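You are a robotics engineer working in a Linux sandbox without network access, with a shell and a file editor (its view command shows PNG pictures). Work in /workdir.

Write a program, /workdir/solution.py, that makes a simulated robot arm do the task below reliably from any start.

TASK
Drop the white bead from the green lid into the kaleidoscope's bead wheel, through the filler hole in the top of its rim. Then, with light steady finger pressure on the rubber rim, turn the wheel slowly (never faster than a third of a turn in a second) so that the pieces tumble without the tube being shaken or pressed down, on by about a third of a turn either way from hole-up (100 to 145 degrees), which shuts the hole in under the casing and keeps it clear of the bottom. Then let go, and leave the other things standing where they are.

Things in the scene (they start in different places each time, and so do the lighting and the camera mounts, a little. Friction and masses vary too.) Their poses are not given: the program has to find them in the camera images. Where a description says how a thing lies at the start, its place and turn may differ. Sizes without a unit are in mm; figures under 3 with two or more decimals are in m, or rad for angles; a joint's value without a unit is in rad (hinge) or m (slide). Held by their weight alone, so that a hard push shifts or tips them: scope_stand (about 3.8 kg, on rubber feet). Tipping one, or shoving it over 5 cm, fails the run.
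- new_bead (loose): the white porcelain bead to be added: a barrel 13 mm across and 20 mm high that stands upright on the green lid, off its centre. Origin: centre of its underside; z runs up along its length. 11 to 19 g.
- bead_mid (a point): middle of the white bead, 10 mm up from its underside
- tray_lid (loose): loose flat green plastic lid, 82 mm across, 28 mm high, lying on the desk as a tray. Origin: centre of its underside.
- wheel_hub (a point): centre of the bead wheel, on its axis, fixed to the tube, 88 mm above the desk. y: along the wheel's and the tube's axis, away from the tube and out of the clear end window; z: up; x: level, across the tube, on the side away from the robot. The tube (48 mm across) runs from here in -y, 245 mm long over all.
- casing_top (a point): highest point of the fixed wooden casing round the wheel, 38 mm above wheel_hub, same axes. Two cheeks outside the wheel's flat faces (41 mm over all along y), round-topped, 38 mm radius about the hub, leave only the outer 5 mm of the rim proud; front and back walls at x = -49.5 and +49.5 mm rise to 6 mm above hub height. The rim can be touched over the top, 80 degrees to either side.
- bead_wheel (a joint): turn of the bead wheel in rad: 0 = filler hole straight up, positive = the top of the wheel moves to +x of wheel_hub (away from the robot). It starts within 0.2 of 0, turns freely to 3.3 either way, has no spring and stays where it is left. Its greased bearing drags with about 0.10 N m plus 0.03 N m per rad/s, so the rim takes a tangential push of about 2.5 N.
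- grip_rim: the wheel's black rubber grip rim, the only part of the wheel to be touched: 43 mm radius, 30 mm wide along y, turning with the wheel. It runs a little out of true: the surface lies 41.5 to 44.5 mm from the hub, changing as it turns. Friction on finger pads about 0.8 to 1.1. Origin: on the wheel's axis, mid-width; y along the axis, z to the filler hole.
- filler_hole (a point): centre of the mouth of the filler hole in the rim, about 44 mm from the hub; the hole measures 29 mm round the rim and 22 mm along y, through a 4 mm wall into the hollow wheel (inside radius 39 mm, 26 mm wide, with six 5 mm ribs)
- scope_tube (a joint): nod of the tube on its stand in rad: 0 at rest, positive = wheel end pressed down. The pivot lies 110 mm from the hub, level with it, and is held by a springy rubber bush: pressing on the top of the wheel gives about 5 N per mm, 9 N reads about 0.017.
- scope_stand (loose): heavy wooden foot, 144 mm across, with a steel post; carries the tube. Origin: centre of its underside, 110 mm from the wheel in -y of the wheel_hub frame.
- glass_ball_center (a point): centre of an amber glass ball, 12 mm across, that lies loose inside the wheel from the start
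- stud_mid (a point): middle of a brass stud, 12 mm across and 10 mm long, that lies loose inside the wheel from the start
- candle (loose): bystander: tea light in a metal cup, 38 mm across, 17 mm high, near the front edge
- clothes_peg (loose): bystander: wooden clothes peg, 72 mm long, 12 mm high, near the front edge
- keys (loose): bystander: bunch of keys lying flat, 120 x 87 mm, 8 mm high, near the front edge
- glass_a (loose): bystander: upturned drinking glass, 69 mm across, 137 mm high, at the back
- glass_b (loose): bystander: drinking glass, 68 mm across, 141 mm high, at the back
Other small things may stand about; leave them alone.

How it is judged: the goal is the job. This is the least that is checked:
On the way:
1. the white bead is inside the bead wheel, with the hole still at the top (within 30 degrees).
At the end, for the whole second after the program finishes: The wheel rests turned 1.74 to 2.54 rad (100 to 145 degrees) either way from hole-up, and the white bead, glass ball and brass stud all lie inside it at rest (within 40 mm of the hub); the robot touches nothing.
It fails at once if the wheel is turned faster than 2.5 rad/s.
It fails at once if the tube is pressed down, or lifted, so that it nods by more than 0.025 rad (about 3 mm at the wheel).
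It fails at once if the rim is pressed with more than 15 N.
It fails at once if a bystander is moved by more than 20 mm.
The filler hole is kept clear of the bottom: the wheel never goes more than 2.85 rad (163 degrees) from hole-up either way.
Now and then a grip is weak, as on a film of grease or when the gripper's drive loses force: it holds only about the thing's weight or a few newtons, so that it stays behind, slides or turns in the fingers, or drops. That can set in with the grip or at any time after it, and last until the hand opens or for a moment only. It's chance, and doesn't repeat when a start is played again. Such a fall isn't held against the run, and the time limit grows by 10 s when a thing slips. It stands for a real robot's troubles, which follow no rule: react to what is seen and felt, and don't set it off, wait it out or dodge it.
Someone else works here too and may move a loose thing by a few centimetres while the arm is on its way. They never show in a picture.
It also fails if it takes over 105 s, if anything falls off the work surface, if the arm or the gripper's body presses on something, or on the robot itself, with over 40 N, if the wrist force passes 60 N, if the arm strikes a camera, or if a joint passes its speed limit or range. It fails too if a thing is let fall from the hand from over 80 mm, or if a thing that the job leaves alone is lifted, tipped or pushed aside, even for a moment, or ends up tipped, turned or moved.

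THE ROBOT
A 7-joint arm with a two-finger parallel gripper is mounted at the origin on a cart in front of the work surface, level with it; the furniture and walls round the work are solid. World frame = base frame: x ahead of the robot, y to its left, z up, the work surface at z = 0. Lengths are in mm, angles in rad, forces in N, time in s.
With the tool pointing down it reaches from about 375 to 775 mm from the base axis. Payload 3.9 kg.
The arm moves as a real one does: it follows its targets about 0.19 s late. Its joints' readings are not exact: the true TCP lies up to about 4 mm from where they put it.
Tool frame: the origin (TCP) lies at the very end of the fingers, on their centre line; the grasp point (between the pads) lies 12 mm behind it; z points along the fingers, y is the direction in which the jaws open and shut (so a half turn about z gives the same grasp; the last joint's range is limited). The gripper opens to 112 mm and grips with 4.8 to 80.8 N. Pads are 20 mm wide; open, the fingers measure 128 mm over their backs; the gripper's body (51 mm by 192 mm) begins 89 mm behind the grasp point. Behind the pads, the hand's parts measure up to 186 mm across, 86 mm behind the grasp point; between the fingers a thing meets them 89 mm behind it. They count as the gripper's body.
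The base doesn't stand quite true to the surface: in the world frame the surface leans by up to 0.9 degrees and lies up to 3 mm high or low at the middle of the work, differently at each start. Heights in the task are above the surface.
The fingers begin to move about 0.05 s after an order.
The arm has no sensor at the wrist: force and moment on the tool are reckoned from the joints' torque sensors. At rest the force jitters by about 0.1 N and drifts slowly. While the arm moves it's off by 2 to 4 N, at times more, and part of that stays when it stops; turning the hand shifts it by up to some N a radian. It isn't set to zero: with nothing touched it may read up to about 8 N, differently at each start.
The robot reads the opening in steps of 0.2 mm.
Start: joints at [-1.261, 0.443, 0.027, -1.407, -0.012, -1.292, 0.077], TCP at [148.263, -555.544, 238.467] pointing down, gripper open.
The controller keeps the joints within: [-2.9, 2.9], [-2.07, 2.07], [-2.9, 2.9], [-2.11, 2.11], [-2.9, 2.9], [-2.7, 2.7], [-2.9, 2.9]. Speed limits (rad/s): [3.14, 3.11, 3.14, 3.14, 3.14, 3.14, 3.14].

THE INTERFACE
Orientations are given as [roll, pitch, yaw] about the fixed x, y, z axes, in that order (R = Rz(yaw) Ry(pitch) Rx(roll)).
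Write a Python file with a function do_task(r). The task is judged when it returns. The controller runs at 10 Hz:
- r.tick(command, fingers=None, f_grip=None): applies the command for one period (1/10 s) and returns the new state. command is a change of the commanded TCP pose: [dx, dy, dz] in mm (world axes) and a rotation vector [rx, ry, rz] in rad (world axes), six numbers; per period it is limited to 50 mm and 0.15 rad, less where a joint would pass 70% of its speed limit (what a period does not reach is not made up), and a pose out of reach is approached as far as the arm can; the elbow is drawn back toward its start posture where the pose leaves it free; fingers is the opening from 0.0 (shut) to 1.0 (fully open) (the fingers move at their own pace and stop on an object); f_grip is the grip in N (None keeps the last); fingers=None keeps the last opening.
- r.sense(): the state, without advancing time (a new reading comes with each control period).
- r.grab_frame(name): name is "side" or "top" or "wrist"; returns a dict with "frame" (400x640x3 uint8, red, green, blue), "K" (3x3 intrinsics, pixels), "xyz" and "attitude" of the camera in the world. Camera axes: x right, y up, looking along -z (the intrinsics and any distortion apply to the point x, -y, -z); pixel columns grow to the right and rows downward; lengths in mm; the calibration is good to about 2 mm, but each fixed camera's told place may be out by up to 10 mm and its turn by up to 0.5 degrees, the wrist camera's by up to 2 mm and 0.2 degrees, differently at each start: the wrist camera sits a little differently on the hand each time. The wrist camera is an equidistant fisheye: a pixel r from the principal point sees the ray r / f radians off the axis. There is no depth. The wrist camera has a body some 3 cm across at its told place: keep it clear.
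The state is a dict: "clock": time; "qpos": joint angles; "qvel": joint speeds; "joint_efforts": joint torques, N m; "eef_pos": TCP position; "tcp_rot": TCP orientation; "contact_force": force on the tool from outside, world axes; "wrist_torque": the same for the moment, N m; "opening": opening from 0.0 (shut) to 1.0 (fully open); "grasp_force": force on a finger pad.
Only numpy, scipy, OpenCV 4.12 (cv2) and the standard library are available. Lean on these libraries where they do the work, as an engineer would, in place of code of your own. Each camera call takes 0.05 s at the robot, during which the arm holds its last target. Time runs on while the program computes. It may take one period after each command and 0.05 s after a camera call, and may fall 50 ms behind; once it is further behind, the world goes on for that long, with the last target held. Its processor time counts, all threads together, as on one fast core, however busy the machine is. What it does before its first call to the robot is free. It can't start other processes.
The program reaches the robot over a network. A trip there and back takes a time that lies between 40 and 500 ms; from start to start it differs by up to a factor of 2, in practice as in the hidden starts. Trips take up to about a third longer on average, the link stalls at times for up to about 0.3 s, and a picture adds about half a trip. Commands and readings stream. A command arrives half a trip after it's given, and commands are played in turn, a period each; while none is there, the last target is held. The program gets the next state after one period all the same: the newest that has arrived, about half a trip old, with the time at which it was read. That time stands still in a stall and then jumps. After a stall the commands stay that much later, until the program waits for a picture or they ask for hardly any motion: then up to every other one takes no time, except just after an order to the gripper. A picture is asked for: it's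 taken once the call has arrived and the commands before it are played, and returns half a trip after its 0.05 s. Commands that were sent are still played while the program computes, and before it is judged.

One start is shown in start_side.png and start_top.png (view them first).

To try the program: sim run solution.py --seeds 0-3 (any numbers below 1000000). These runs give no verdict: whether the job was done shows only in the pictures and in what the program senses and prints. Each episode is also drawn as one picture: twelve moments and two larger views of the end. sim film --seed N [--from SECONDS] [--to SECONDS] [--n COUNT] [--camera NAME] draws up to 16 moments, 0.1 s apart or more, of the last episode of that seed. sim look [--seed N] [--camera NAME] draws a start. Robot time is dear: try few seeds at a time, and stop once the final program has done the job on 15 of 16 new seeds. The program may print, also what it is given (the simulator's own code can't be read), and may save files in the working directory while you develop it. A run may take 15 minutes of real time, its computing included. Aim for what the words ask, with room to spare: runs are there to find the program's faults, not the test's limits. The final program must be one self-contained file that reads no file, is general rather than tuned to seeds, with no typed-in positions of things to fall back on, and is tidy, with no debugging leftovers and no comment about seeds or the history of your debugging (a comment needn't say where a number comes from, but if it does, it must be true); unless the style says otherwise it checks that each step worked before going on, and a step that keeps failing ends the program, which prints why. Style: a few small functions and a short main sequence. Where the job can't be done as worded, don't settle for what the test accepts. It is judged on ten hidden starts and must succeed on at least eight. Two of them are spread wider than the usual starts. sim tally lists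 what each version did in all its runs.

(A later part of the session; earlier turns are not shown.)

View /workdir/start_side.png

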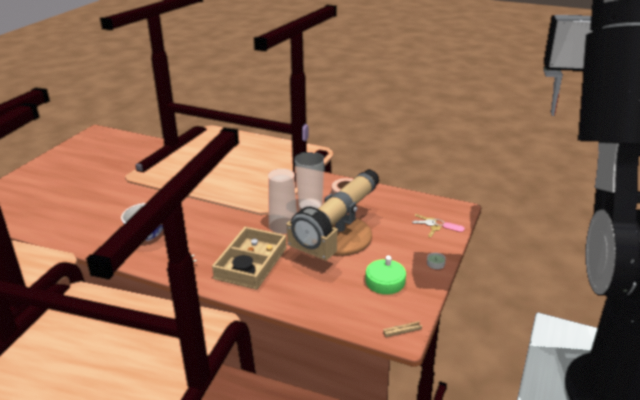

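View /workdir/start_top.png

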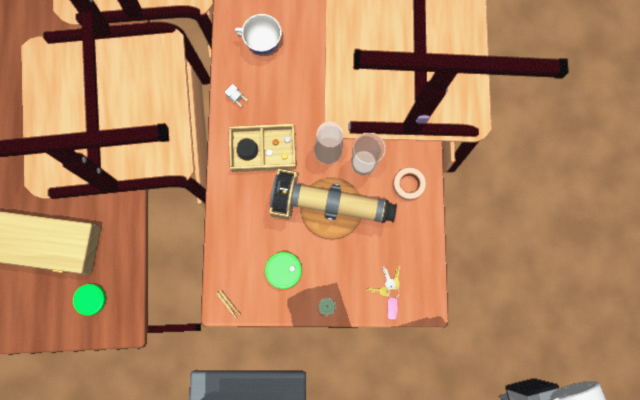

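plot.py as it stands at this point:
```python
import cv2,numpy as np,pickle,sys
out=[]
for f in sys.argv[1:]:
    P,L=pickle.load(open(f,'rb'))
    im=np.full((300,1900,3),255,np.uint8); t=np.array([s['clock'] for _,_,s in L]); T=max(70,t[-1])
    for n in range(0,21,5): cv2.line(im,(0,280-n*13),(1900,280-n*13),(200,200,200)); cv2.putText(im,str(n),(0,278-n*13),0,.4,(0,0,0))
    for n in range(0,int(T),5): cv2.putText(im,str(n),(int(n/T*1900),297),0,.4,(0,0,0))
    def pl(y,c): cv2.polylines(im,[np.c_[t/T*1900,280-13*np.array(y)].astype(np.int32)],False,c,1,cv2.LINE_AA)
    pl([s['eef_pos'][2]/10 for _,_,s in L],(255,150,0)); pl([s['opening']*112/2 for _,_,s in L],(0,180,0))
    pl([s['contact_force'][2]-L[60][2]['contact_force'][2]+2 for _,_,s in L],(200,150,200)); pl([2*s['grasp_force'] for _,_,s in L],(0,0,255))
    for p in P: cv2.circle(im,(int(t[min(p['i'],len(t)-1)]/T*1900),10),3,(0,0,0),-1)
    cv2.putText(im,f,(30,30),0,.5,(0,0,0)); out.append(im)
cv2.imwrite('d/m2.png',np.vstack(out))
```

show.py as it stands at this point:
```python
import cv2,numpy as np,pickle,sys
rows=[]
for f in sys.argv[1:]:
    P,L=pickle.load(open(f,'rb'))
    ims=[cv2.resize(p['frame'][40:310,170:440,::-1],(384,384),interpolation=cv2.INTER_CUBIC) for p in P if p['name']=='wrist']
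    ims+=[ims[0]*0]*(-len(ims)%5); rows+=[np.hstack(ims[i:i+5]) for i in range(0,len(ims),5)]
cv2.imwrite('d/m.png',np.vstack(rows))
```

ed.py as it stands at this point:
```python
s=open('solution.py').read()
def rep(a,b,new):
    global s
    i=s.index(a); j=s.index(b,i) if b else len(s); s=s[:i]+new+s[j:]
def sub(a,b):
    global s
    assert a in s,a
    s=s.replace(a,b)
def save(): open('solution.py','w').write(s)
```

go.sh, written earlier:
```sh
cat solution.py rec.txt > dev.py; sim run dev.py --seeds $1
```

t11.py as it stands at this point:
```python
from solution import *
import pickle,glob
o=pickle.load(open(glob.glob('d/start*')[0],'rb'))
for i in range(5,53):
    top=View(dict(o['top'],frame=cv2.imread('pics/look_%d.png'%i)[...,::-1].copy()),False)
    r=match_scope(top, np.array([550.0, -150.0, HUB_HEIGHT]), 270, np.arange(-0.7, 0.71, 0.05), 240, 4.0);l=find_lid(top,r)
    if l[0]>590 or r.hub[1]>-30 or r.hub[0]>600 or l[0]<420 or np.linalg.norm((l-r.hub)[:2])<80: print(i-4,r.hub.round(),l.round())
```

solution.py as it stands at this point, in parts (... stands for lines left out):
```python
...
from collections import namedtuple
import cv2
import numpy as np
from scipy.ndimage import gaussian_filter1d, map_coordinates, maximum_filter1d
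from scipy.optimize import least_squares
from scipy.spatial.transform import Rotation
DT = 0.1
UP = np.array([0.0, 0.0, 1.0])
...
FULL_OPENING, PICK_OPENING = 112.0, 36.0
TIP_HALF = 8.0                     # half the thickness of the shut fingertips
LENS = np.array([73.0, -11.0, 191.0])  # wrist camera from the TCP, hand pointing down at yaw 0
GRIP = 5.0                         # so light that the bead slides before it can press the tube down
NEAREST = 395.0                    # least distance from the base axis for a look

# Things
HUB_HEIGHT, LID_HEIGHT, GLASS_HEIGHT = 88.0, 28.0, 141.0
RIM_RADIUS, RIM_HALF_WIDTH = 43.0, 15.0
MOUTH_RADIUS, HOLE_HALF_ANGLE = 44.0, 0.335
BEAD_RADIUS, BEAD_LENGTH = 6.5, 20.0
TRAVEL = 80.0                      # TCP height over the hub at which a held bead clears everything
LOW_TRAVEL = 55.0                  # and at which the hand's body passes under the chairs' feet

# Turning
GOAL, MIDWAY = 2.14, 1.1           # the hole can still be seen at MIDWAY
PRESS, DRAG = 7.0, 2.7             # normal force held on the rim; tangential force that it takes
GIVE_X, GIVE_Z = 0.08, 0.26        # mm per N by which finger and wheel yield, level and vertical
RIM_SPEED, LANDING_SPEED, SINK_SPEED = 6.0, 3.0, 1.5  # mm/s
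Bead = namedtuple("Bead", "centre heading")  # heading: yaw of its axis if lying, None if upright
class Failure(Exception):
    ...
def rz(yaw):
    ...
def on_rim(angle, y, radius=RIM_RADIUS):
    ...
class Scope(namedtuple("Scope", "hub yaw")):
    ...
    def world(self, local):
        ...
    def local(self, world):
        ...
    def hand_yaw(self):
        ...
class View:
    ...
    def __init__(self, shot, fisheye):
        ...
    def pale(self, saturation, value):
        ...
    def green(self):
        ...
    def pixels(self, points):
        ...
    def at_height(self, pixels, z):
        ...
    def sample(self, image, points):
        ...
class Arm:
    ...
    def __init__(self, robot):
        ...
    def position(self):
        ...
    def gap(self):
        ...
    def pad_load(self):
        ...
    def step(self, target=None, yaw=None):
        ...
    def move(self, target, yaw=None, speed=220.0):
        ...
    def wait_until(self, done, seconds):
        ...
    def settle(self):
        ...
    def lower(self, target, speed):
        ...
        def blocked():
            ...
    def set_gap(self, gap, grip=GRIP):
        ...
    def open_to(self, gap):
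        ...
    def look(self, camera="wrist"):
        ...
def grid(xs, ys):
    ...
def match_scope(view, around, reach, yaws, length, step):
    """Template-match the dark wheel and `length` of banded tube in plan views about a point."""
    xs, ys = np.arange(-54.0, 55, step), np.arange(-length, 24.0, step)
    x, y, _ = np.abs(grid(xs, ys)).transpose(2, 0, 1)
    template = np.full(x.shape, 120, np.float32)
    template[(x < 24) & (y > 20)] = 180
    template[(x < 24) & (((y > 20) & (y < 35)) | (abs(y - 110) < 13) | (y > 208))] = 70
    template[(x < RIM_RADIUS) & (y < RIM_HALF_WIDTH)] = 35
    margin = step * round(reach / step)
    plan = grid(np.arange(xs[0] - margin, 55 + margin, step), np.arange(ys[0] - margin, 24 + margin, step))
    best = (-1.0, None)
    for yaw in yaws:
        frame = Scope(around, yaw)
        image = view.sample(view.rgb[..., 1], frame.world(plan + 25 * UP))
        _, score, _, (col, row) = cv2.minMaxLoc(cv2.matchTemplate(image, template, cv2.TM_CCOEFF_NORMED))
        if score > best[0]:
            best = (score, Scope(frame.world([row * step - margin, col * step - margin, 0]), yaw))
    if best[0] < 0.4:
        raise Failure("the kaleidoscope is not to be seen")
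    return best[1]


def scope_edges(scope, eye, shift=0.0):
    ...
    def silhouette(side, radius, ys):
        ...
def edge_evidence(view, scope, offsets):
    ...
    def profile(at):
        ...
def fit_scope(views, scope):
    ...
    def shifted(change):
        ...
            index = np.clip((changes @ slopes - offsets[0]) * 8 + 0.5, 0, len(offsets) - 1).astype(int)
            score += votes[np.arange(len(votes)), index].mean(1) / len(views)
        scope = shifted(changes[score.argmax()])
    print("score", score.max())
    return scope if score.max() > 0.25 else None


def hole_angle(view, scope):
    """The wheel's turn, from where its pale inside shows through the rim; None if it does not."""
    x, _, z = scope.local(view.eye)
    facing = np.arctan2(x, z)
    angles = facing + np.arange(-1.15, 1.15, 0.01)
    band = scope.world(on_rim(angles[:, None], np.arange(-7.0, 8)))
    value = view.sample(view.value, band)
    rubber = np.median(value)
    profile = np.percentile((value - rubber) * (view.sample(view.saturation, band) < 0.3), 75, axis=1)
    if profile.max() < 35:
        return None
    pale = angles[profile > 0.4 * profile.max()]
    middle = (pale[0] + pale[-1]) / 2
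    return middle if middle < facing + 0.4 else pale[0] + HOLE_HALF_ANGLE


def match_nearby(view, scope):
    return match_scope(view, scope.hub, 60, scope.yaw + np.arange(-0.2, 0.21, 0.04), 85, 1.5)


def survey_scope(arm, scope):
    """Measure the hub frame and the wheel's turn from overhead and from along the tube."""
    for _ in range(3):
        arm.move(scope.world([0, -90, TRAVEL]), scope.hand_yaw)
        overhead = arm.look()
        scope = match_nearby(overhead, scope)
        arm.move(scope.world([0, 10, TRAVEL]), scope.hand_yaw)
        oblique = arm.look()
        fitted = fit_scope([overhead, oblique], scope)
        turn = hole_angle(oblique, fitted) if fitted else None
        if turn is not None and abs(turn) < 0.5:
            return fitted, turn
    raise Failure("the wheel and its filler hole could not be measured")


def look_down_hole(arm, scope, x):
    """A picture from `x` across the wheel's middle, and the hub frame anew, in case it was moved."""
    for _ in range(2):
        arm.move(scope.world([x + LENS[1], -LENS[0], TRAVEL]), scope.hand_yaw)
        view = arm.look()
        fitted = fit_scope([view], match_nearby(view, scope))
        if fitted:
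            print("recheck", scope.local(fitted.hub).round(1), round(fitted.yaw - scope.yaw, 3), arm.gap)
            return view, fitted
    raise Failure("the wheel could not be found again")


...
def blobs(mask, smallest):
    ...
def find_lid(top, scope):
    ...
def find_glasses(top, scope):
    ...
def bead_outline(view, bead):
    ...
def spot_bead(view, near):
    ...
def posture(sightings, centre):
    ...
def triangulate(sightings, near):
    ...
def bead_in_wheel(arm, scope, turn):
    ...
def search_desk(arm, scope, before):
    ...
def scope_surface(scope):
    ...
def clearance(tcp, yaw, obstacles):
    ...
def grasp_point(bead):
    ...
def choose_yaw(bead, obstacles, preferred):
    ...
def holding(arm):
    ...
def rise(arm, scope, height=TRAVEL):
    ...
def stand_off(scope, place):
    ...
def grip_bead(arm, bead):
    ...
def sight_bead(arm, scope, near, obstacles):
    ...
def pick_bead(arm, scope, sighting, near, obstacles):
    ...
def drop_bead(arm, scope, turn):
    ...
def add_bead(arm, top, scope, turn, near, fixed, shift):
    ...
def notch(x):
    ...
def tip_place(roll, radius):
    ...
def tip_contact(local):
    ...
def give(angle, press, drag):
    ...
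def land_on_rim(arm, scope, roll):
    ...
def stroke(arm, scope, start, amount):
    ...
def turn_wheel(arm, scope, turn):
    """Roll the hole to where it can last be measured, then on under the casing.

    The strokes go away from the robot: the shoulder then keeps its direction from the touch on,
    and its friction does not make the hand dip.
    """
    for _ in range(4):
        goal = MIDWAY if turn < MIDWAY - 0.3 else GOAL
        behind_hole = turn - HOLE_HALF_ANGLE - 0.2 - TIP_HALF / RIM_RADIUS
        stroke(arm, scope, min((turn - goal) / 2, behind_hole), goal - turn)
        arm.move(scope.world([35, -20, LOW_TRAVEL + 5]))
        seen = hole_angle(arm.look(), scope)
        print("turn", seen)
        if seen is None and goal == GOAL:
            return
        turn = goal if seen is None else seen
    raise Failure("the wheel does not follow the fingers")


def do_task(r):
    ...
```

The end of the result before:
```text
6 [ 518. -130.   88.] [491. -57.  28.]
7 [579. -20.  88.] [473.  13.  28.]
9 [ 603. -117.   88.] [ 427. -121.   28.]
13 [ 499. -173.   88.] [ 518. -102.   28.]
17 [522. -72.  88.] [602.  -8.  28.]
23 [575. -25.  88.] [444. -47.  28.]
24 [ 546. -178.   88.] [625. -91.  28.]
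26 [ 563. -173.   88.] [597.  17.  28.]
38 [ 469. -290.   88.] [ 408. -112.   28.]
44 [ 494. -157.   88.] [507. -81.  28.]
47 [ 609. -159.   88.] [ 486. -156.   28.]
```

```bash
cd /workdir; mv d/r_* d/old; sh go.sh 17,23,26,38,44,47 | grep -v -e recheck -e drawn; python3 plot.py d/r_*
```

View /workdir/d/m2.png

```text
seed 17: ran (28.68 s, 0.29 s of it while the program computed)
  peaks (forces smoothed over 0.04 s; joint_speed as a share of its limit): {'wrist_N': 1.36, 'joint_speed': 0.46}
  printed:
    d/r_220090835.pkl
    score 0.5175748674410376
    [498.1 -81.1  92. ] -0.04166666666666602 0.06461829090983368 6.2667
    bead Bead(centre=array([589.22380212,  -6.25646102,  42.        ]), heading=None) [588.87077228  -7.50380845  45.82649621] 4.0 0.4819321089316328 25.494831132267855
    grip 11.129063336306867 9.20543542575615
    score 0.5599699957937809
    left 0.0 [ 3.3 -0.4 45.1] 11.129063336306867
    score 0.06603305130488896
    score 0.0589445511715248
    Stopped: the wheel could not be found again
seed 23: ran (74.81 s, 0.28 s of it while the program computed)
  peaks (forces smoothed over 0.04 s; joint_speed as a share of its limit): {'wrist_N': 7.27, 'joint_speed': 0.37}
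  printed:
    d/r_220090325.pkl
    score 0.6164668435710439
    [550.9 -54.1  92. ] -0.1416666666666661 0.08015574988166202 6.2
    bead Bead(centre=array([424.87670444, -65.28525387,  42.        ]), heading=None) [425.22101028 -65.7413916   42.64465597] 4.0 0.9055308845299317 21.0
    grip 11.839429081177519 7.685189561807584
    The bead is not in the wheel yet; trying again.
    bead Bead(centre=array([422.75159777, -64.80361056,  42.64465597]), heading=None) [423.22478408 -65.09595474  42.4158351 ] 4.0 0.9055308845299316 21.64465596548274
    grip 11.602640499553969 9.957996395824011
    score 0.6094304856332688
    left 0.0 [ 3.5 -0.3 45.1] 11.602640499553969
    score 0.6157276756212091
    thickness 8.7876
    touch 42.64167910302271 0.1105608052507987 44.95
    turn 1.103428362713227
    touch 41.71667248852506 0.1517880823619311 62.925
    turn None
    Done: the bead is in the wheel and the hole is under the casing.
seed 26: ran (61.13 s, 0.28 s of it while the program computed)
  peaks (forces smoothed over 0.04 s; joint_speed as a share of its limit): {'wrist_N': 7.22, 'joint_speed': 0.27}
  printed:
    d/r_220089761.pkl
    score 0.5082438005792702
    [ 554.5 -190.6   87.2] 0.09000000000000075 0.14680569033893037 6.25
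    bead Bead(centre=array([581.5408649 ,  22.30136179,  37.25      ]), heading=None) [582.56079557  21.92716029  38.85225028] -0.75 1.6607963267948973 30.834307244937
    grip 11.602640499553969 9.972687170284189
    score 0.5898535234863248
    left 0.0 [ 6.3 -0.3 44.9] 11.602640499553969
    score 0.5294484481513896
    thickness 7.3938
    touch 43.65854553047722 0.06050616685908661 32.7417
    turn 1.1413803770654978
    touch 42.77331341042086 0.10262136146535261 49.6417
    turn None
    Done: the bead is in the wheel and the hole is under the casing.
seed 38: ran (62.33 s, 0.27 s of it while the program computed)
  peaks (forces smoothed over 0.04 s; joint_speed as a share of its limit): {'wrist_N': 7.51, 'joint_speed': 0.3}
  printed:
    d/r_220089960.pkl
    score 0.42180212259753236
    [ 470.1 -294.1   88.2] 0.0666666666666674 -0.009022126965049893 6.3583
    bead Bead(centre=array([420.08935699, -99.73831128,  38.25      ]), heading=None) [ 420.94315919 -100.27672322   40.12962108] 0.25 1.6374629934615639 73.4197103650072
    grip 11.129063336306867 9.812508458089724
    score 0.40243803695359365
    left 0.0 [-0.4 -0.4 45. ] 10.892274754683319
    score 0.4003232898658763
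    thickness 4.0
    score 0.4209945761349437
    thickness 7.3938
    touch 44.22255777877455 0.04033855862494817 34.7083
    turn 1.3229276698457115
    touch 43.925396136268546 0.0569363903296114 52.1833
    turn None
    Done: the bead is in the wheel and the hole is under the casing.
seed 44: ran (60.65 s, 0.33 s of it while the program computed)
  peaks (forces smoothed over 0.04 s; joint_speed as a share of its limit): {'wrist_N': 7.94, 'joint_speed': 0.27}
  printed:
    d/r_220167740.pkl
    score 0.4837700218191849
    [ 480.1 -156.8   86.8] 0.05666666666666741 0.1353666016576488 6.225
    bead Bead(centre=array([498.89658207, -98.10494738,  36.75      ]), heading=None) [499.40783131 -98.38456287  38.34850578] -1.25 1.6274629934615639 7.536733520194005
    grip 11.839429081177519 9.825694560277043
    score 0.5318138715715826
    left 0.0 [ 5.8 -0.4 45. ] 11.839429081177519
    score 0.5810498637236607
    thickness 8.0
    touch 42.88064324853875 0.09673867973196881 32.1167
    turn 1.1241149943056157
    touch 42.13972524966841 0.12981705712092761 49.1667
    turn None
    Done: the bead is in the wheel and the hole is under the casing.
seed 47: ran (57.86 s, 0.09 s of it while the program computed)
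  peaks (forces smoothed over 0.04 s; joint_speed as a share of its limit): {'wrist_N': 7.44, 'joint_speed': 0.4}
  printed:
    d/r_220246347.pkl
    score 0.49915158887330435
    [ 590.  -158.6   84.8] -0.13749999999999943 0.11429451449273652 5.9417
    bead Bead(centre=array([ 449.60584266, -159.40856531,   34.75      ]), heading=None) [ 449.50120678 -159.9346003    37.77497637] -3.25 0.6478981633974488 21.0
    grip 12.076217662801069 10.006307122826001
    score 0.5016680028903305
    left 0.0 [ 5.  -0.4 45.1] 12.076217662801069
    score 0.4937536995731049
    thickness 6.0
    touch 45.705432470739865 -0.03241375704430505 30.8417
    turn 1.0850766577822497
    touch 44.89155675288852 0.0062673940267509165 46.1417
    turn None
    Done: the bead is in the wheel and the hole is under the casing.
6 run
```

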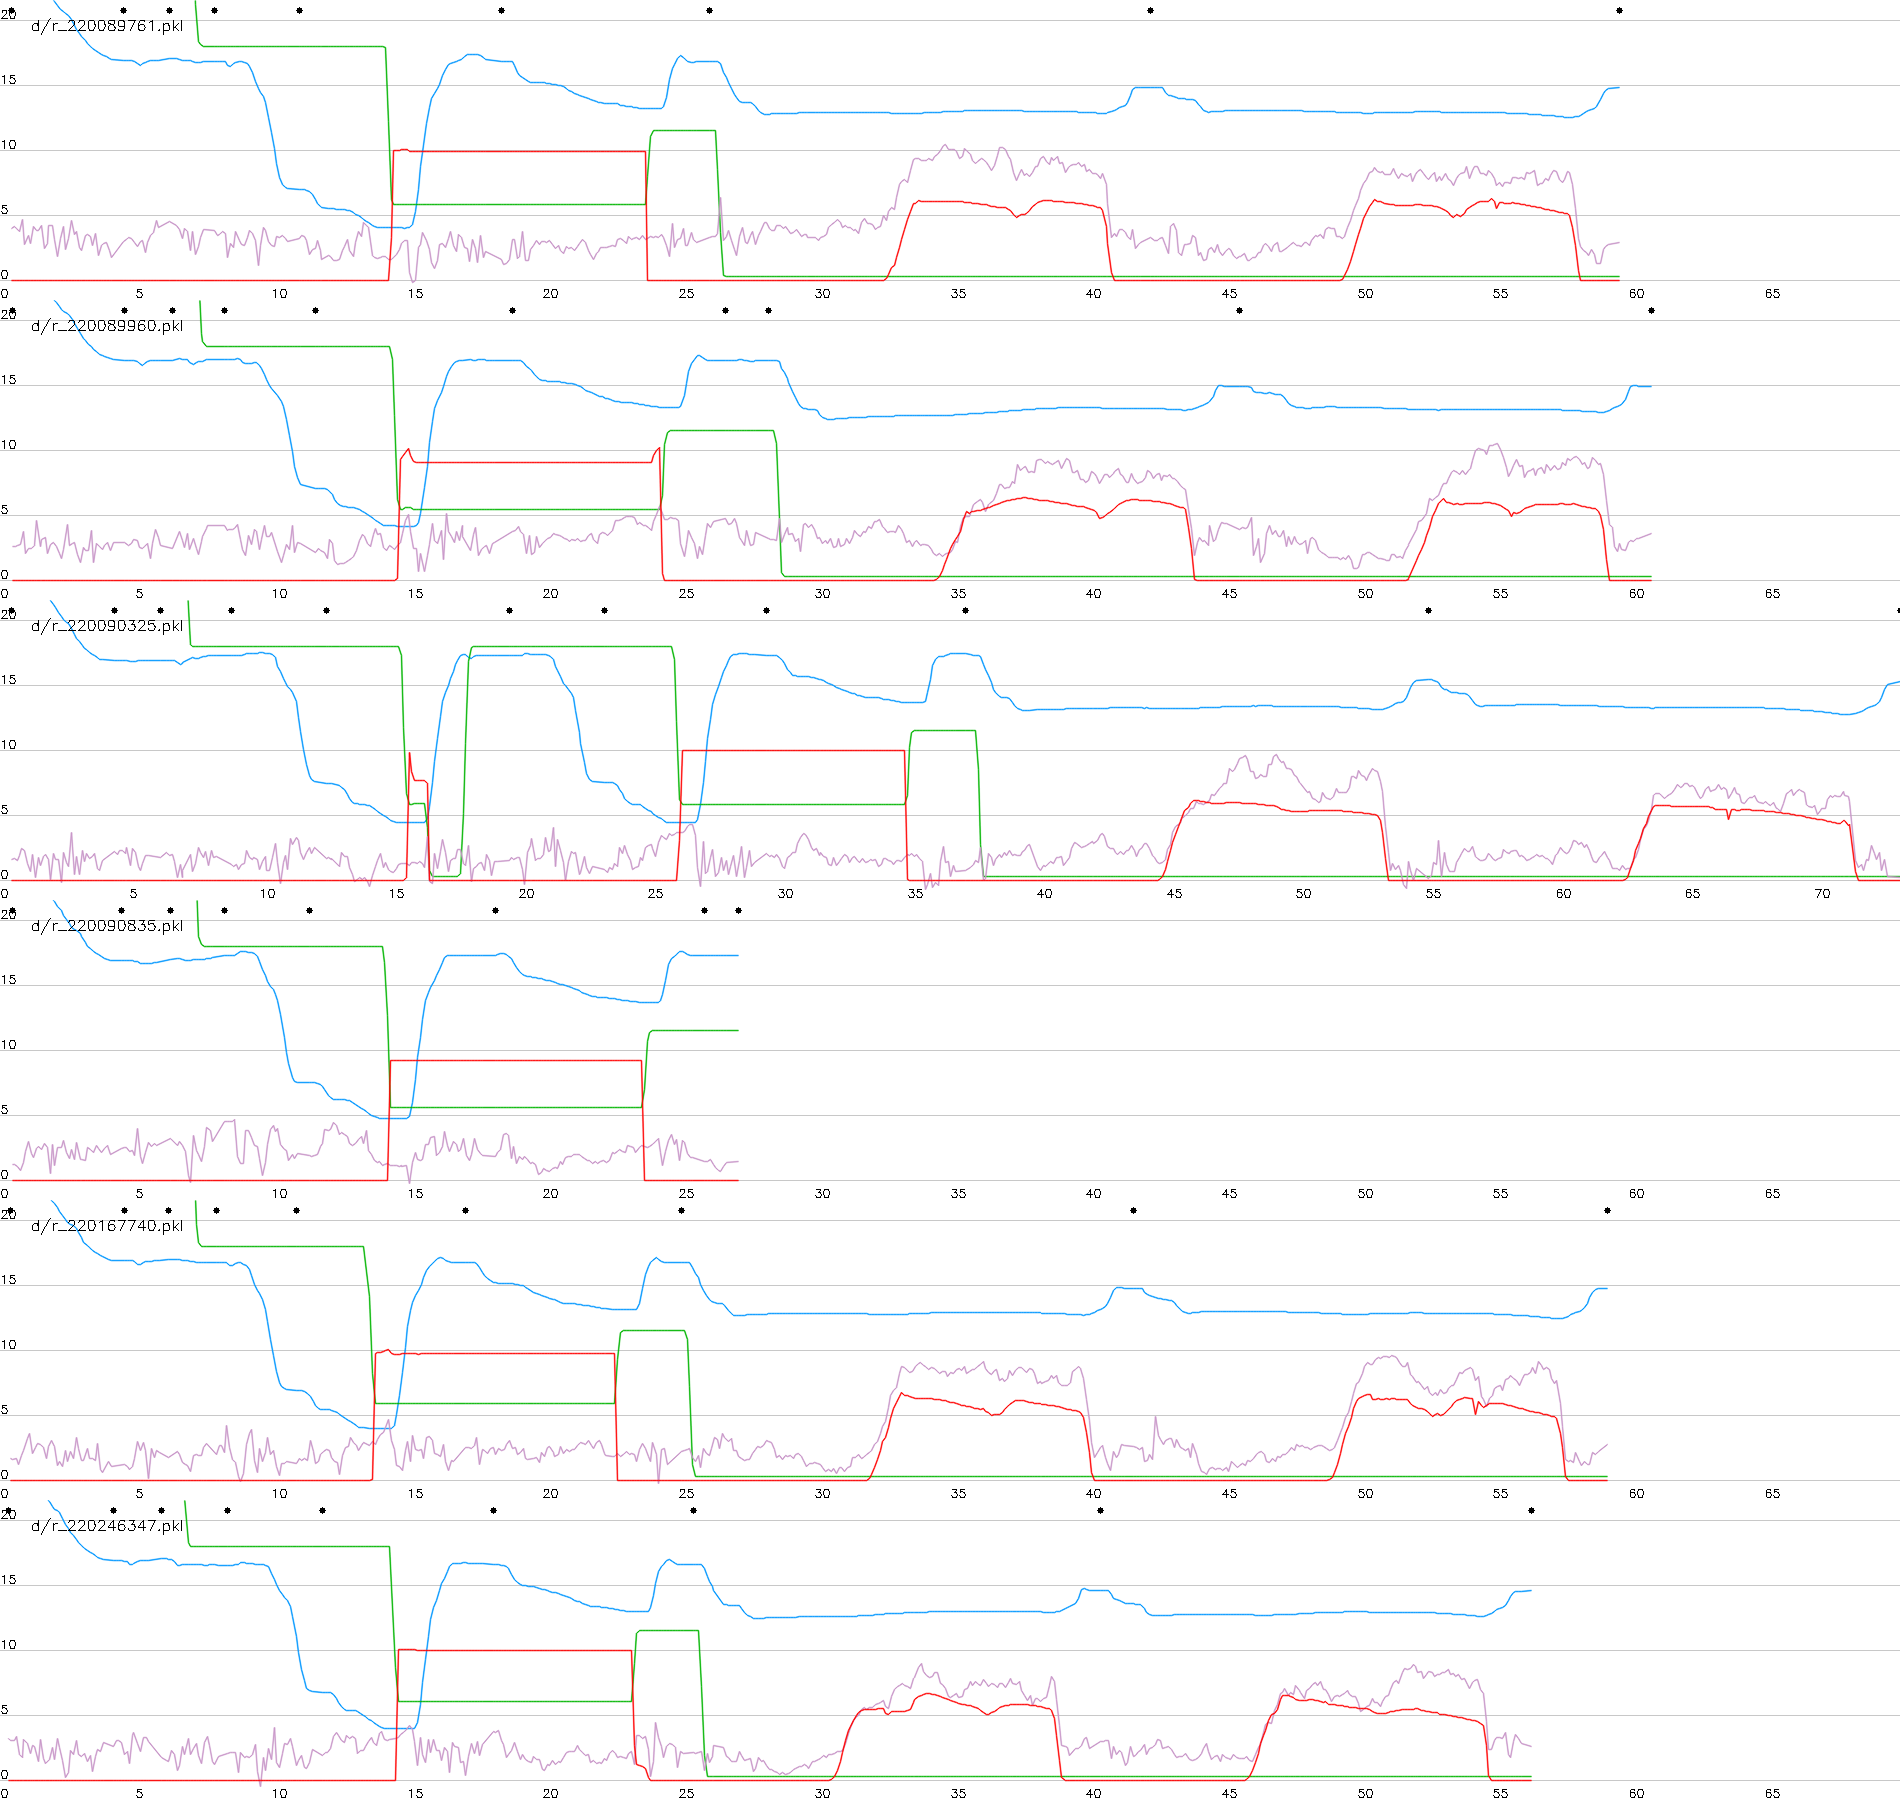

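```bash
cd /workdir; python3 show.py d/r_220090835.pkl d/r_220089960.pkl; python3 -c "
import cv2,pickle,numpy as np,glob
o=[cv2.resize(pickle.load(open(f,'rb'))[0][-2]['frame'][125:245,215:375,::-1],None,fx=2.4,fy=2.4,interpolation=2) for f in sorted(glob.glob('d/r_*')) if '0835' not in f]
cv2.imwrite('d/m.png',np.vstack([cv2.imread('d/m.png'),(255*(np.hstack(o)/255)**.7).astype('uint8')]))"
```

View /workdir/d/m.png

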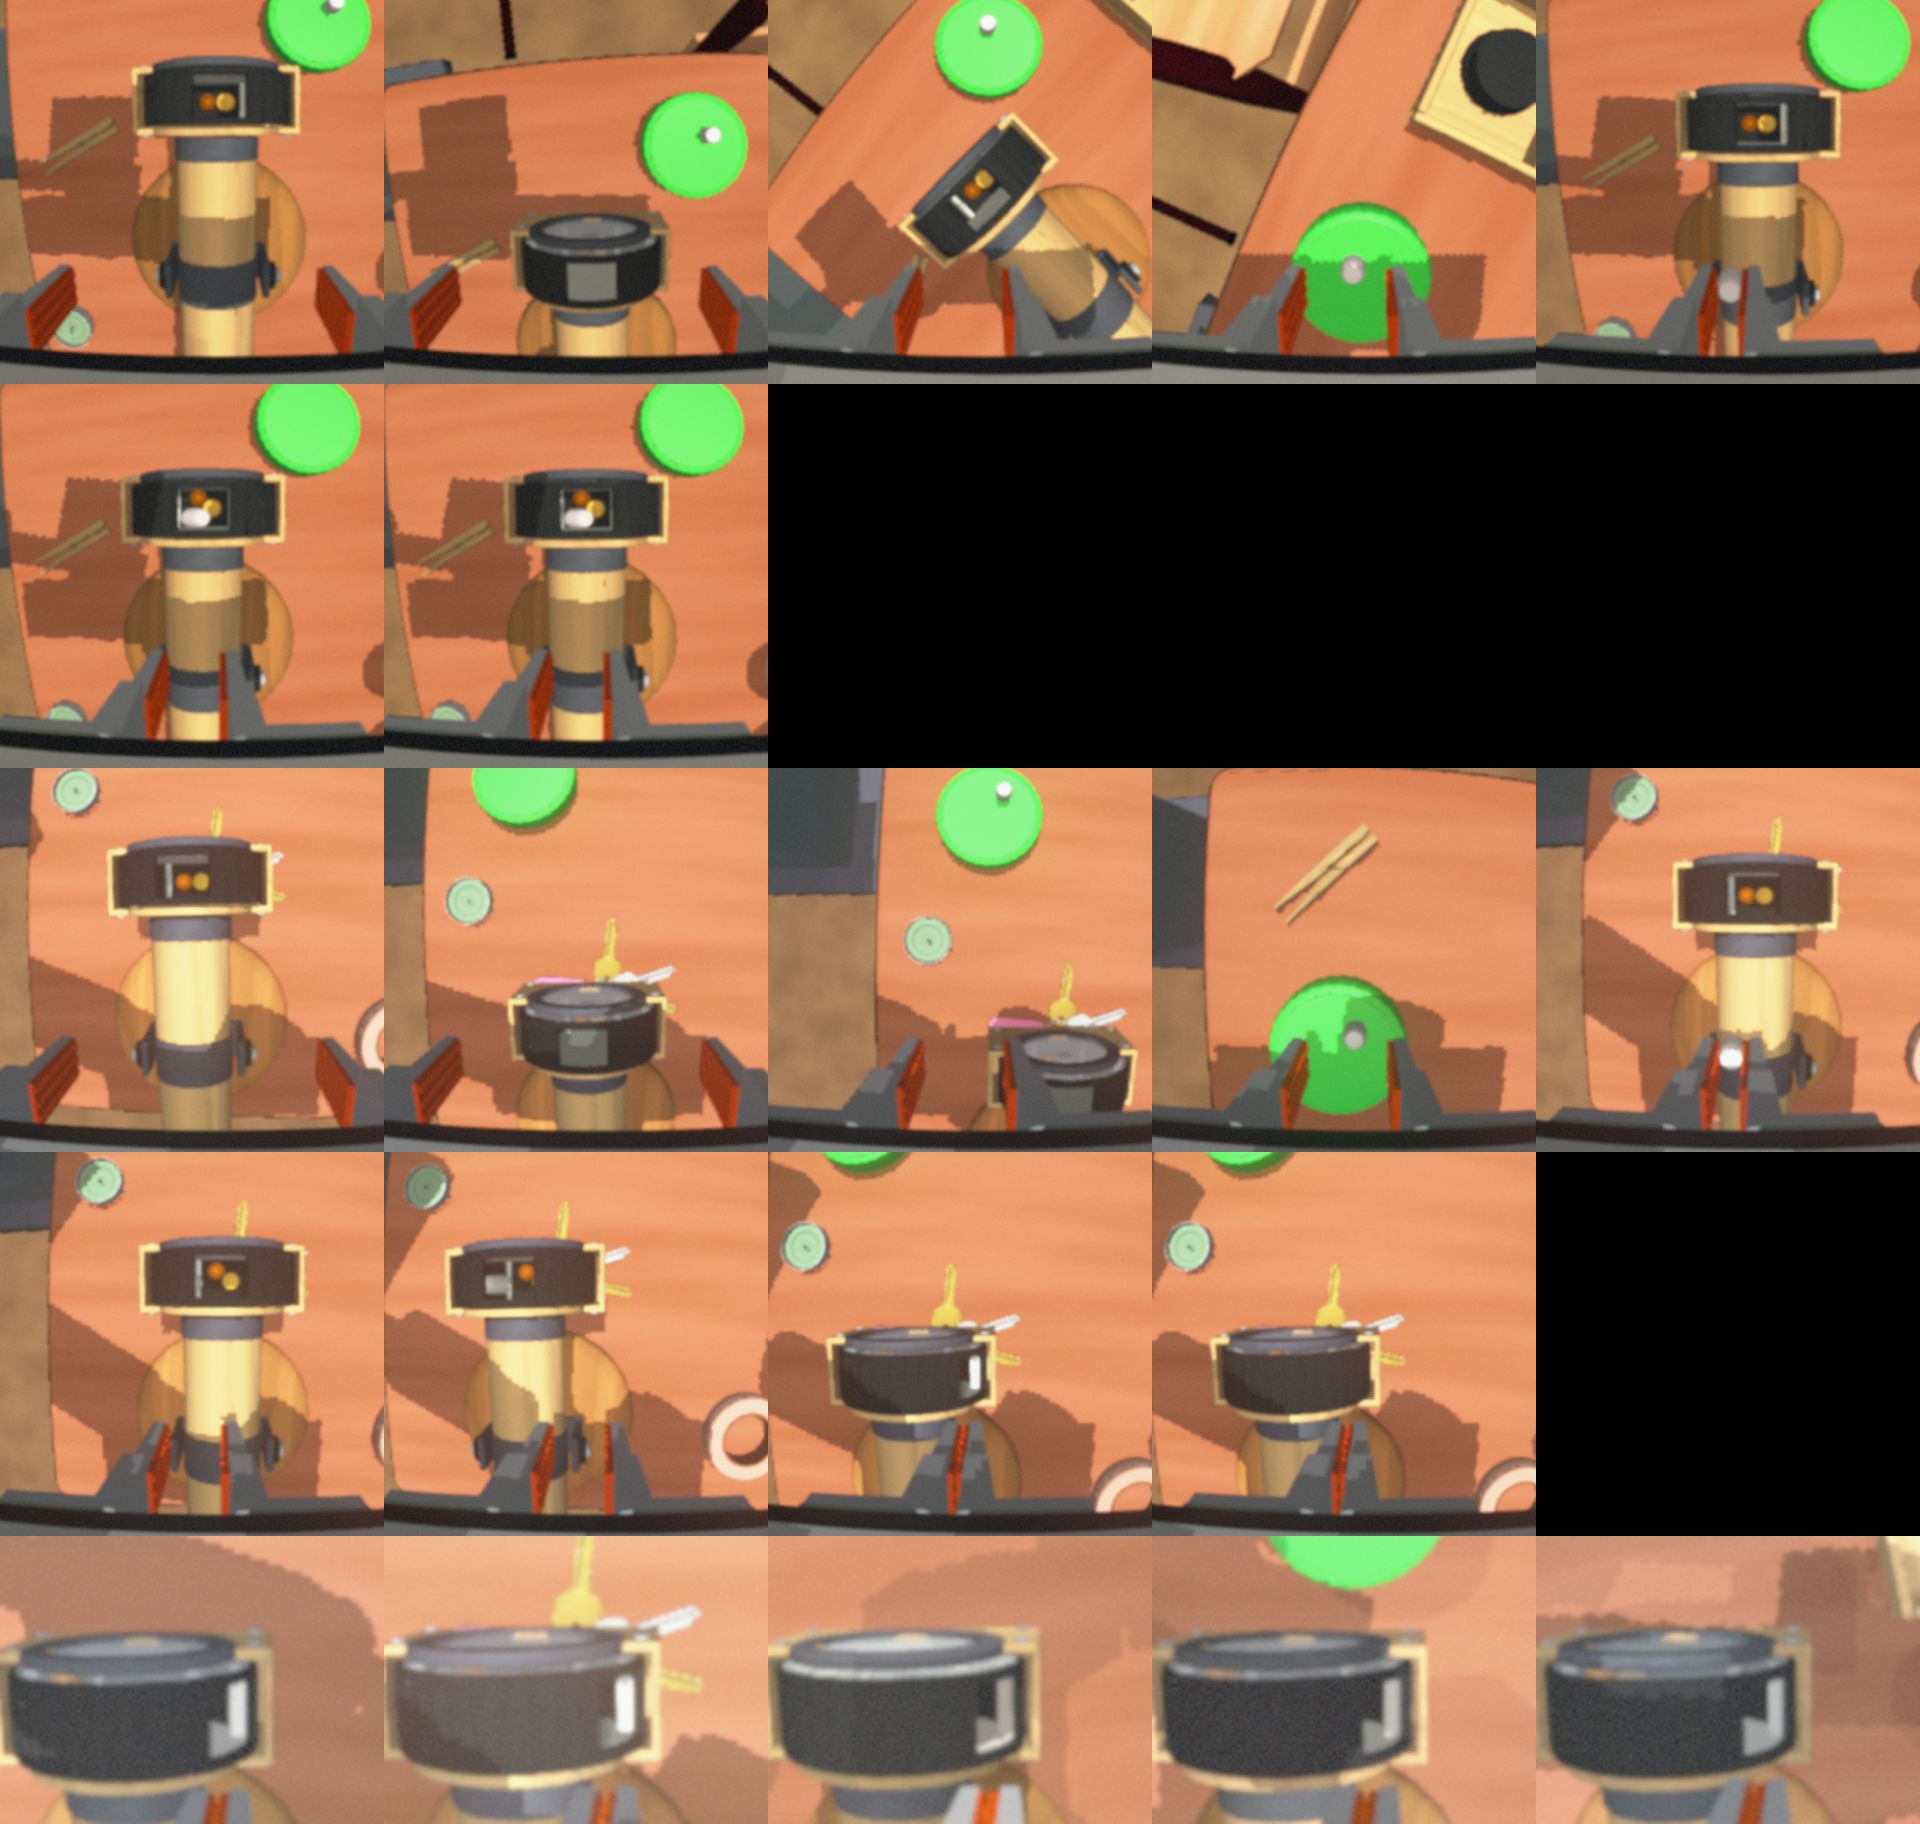

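```bash
cd /workdir; python3 - <<'E'
from ed import *
rep('    template = np.full','    if best[0] <','''    grey = ((x < RIM_RADIUS) & (y < RIM_HALF_WIDTH)) | ((x < 24) & ((y < 35) | (abs(y - 110) < 13) | (y > 208)))
    chroma = view.saturation * view.value / (view.value + 30)  # hardly changed by shadows
    layers = [(view.rgb[..., 1], np.where(grey, 50, np.where(x < 24, 180, 120)).astype(np.float32)),
              (chroma, np.float32(~grey))]
    margin = step * round(reach / step)
    plan = grid(np.arange(xs[0] - margin, 55 + margin, step), np.arange(ys[0] - margin, 24 + margin, step))
    best = (-1.0, None)
    for yaw in yaws:
        frame = Scope(around, yaw)
        uv = view.pixels(frame.world(plan + 25 * UP)).astype(np.float32)
        scores = sum(cv2.matchTemplate(np.float32(cv2.remap(image, uv, None, cv2.INTER_LINEAR)), template,
                                       cv2.TM_CCOEFF_NORMED) for image, template in layers) / 2
        _, score, _, (col, row) = cv2.minMaxLoc(scores)
        if score > best[0]:
            best = (score, Scope(frame.world([row * step - margin, col * step - margin, 0]), yaw))
    print("match", round(best[0], 2))
''')
rep('def hole_angle','def match_nearby','''def rim_steps(view, scope, angles, width):
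    """Rise in pale brightness round the rim at each angle, over `width` to either side."""
    def pale(at):
        band = scope.world(on_rim(at[:, None], np.arange(-7.0, 8)))
        return np.mean(view.sample(view.value * (1 - view.saturation), band), axis=1)
    return pale(angles + width) - pale(angles - width)


def hole_on_top(view, scope):
    """The wheel's turn, from the pale patch of its inside seen from along the tube; or None."""
    turns = np.arange(-0.45, 0.45, 0.005)
    rise, fall = rim_steps(view, scope, turns - 0.305, 0.04), -rim_steps(view, scope, turns + 0.305, 0.04)
    contrast = np.sqrt(np.maximum(rise, 0) * np.maximum(fall, 0))
    print("top contrast", contrast.max().round())
    return turns[contrast.argmax()] if contrast.max() > 12 else None


def hole_on_side(view, scope):
    """The wheel's turn, from the pale rib that the hole's leading lip cuts off; None if out of sight."""
    x, _, z = scope.local(view.eye)
    angles = np.arange(0.2, np.arctan2(x, z) + 1.08, 0.005)
    fall = -rim_steps(view, scope, angles, 0.08)
    print("side contrast", fall.max().round(), angles[fall.argmax()].round(2))
    if fall.max() < 30:
        return None
    edge = angles[np.flatnonzero(fall > 0.8 * fall.max())].mean()
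    slant = edge - np.arctan2(x - RIM_RADIUS * np.sin(edge), z - RIM_RADIUS * np.cos(edge))
    return edge + LIP_DEPTH * np.tan(slant) / RIM_RADIUS - HOLE_HALF_ANGLE


''')
sub("MOUTH_RADIUS, HOLE_HALF_ANGLE = 44.0, 0.335","MOUTH_RADIUS, LIP_DEPTH, HOLE_HALF_ANGLE = 44.0, 3.0, 0.335")
sub("hole_angle(oblique","hole_on_top(oblique");sub("hole_angle(arm.look()","hole_on_side(arm.look()");sub(" and abs(turn) < 0.5","")
sub("fit_scope([view], match_nearby(view, scope))","fit_scope([view], scope) or fit_scope([view], match_nearby(view, scope))")
save()
E
cat > t12.py <<'E'
import solution,io,contextlib
from solution import *
import pickle,glob
solution.print=lambda *a: print(*a,end='; ') if a[0]!='score' else print('s%.2f'%a[1],end=' ')
for f in sorted(glob.glob('d/r_*')+glob.glob('d/old/r_*')):
    P,L=pickle.load(open(f,'rb'));V=[View(p,p['name']=='wrist') for p in P];print(f[-10:-4],end=' ')
    r=match_scope(V[0], np.array([550.0, -150.0, HUB_HEIGHT]), 270, np.arange(-0.7, 0.71, 0.05), 240, 4.0)
    s=fit_scope(V[1:3],match_nearby(V[1],r)); print('th %.2f'%hole_on_top(V[2],s),end=' ')
    for v in V[5:]:
        if abs(s.local(v.eye)[1])<5: e=np.linalg.norm((match_nearby(v,s).hub-s.hub)); print('' if e<3 else 'BAD %.0f'%e,end='')
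    if s.local(V[-1].eye)[0]>15 and abs(s.local(V[-1].eye)[1])>20:
        for v in V[-2:]: print('TURN',hole_on_side(v,s),end=' ')
    print()
o=pickle.load(open(glob.glob('d/start*')[0],'rb'))
for i in range(5,53):
    top=View(dict(o['top'],frame=cv2.imread('pics/look_%d.png'%i)[...,::-1].copy()),False)
    r=match_scope(top, np.array([550.0, -150.0, HUB_HEIGHT]), 270, np.arange(-0.7, 0.71, 0.05), 240, 4.0);print(r.hub[:2].round(),end='')
E
python3 t12.py | sed -E 's/(\.[0-9]{2})[0-9]+/\1/g'
```

```text
028355 match 0.72; match 0.73; s0.52 top contrast 86.0; th -0.03 match 0.76; 
029304 match 0.77; match 0.78; s0.49 top contrast 88.0; th 0.02 match 0.78; side contrast 85.0 1.17; TURN 1.00 side contrast 2.0 0.97; TURN None 
488136 match 0.72; match 0.72; s0.47 top contrast 88.0; th -0.03 match 0.76; match 0.76; side contrast 133.0 1.08; TURN 0.88 side contrast 5.0 0.85; TURN None 
488325 match 0.75; match 0.72; s0.53 top contrast 70.0; th 0.07 match 0.73; match 0.7; side contrast 93.0 1.11; TURN 0.91 side contrast 11.0 0.79; TURN None 
489257 match 0.72; match 0.75; s0.40 top contrast 60.0; th 0.05 match 0.76; match 0.75; side contrast 105.0 1.09; TURN 0.92 side contrast 2.0 0.72; TURN None 
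489751 match 0.74; match 0.76; s0.51 top contrast 72.0; th 0.03 match 0.77; match 0.76; side contrast 83.0 1.09; TURN 0.90 side contrast 1.0 0.56; TURN None 
741134 match 0.72; match 0.75; s0.39 top contrast 60.0; th 0.05 match 0.76; match 0.76; match 0.76; BAD 3side contrast 104.0 1.04; TURN 0.85 side contrast 3.0 0.97; TURN None 
741668 match 0.76; match 0.78; s0.52 top contrast 70.0; th 0.09 match 0.78; match 0.78; match 0.77; BAD 4match 0.79; side contrast 100.0 1.2; TURN 1.02 side contrast 2.0 0.93; TURN None 
741676 match 0.69; match 0.79; s0.46 top contrast 68.0; th -0.01 match 0.79; match 0.79; side contrast 121.0 1.1; TURN 0.92 side contrast 5.0 0.87; TURN None 
741832 match 0.74; match 0.76; s0.48 top contrast 80.0; th 0.00 match 0.77; match 0.77; side contrast 166.0 1.1; TURN 0.91 side contrast 8.0 1.02; TURN None 
089761 match 0.68; match 0.68; s0.51 top contrast 82.0; th 0.15 match 0.73; match 0.73; side contrast 132.0 1.24; TURN 1.08 side contrast 3.0 0.73; TURN None 
089960 match 0.7; match 0.7; s0.43 top contrast 44.0; th -0.00 match 0.69; match 0.7; match 0.66; BAD 3side contrast 145.0 1.26; TURN 1.08 side contrast 3.0 0.79; TURN None 
090325 match 0.77; match 0.8; s0.62 top contrast 62.0; th 0.08 match 0.8; match 0.79; side contrast 75.0 1.23; TURN 1.05 side contrast 4.0 0.62; TURN None 
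090835 match 0.71; match 0.72; s0.50 top contrast 65.0; th 0.07 match 0.67; match 0.64; match 0.64; 
167740 match 0.75; match 0.72; s0.48 top contrast 60.0; th 0.13 match 0.78; match 0.77; side contrast 83.0 1.25; TURN 1.06 side contrast 2.0 0.77; TURN None 
246347 match 0.75; match 0.66; s0.50 top contrast 82.0; th 0.11 match 0.68; match 0.64; side contrast 96.0 1.24; TURN 1.05 side contrast 3.0 0.91; TURN None 
match 0.75; [ 545. -167.]match 0.74; [ 555. -171.]match 0.73; [ 559. -174.]match 0.74; [ 510. -150.]match 0.72; [ 509. -256.]match 0.67; [ 518. -130.]match 0.76; [579. -24.]match 0.73; [ 488. -139.]match 0.7; [ 603. -117.]match 0.71; [ 540. -250.]match 0.73; [ 551. -207.]match 0.73; [ 490. -236.]match 0.72; [ 499. -173.]match 0.75; [521. -65.]match 0.67; [ 516. -173.]match 0.7; [ 585. -159.]match 0.71; [522. -72.]match 0.75; [ 534. -285.]match 0.7; [ 568. -193.]match 0.68; [ 518. -149.]match 0.7; [ 425. -231.]match 0.71; [ 490. -161.]match 0.76; [575. -25.]match 0.69; [ 542. -178.]match 0.62; [ 548. -190.]match 0.68; [ 560. -173.]match 0.72; [593. -96.]match 0.75; [549. -49.]match 0.74; [ 508. -250.]match 0.74; [ 534. -170.]match 0.7; [ 530. -138.]match 0.73; [ 523. -106.]match 0.72; [ 489. -167.]match 0.66; [ 566. -182.]match 0.68; [ 475. -242.]match 0.69; [ 525. -257.]match 0.73; [ 454. -155.]match 0.7; [ 469. -290.]match 0.72; [ 531. -167.]match 0.72; [ 566. -153.]match 0.63; [ 554. -154.]match 0.67; [ 567. -120.]match 0.72; [ 558. -153.]match 0.75; [ 494. -157.]match 0.74; [ 535. -160.]match 0.75; [ 584. -188.]match 0.75; [ 609. -159.]match 0.68; [ 555. -178.]
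```

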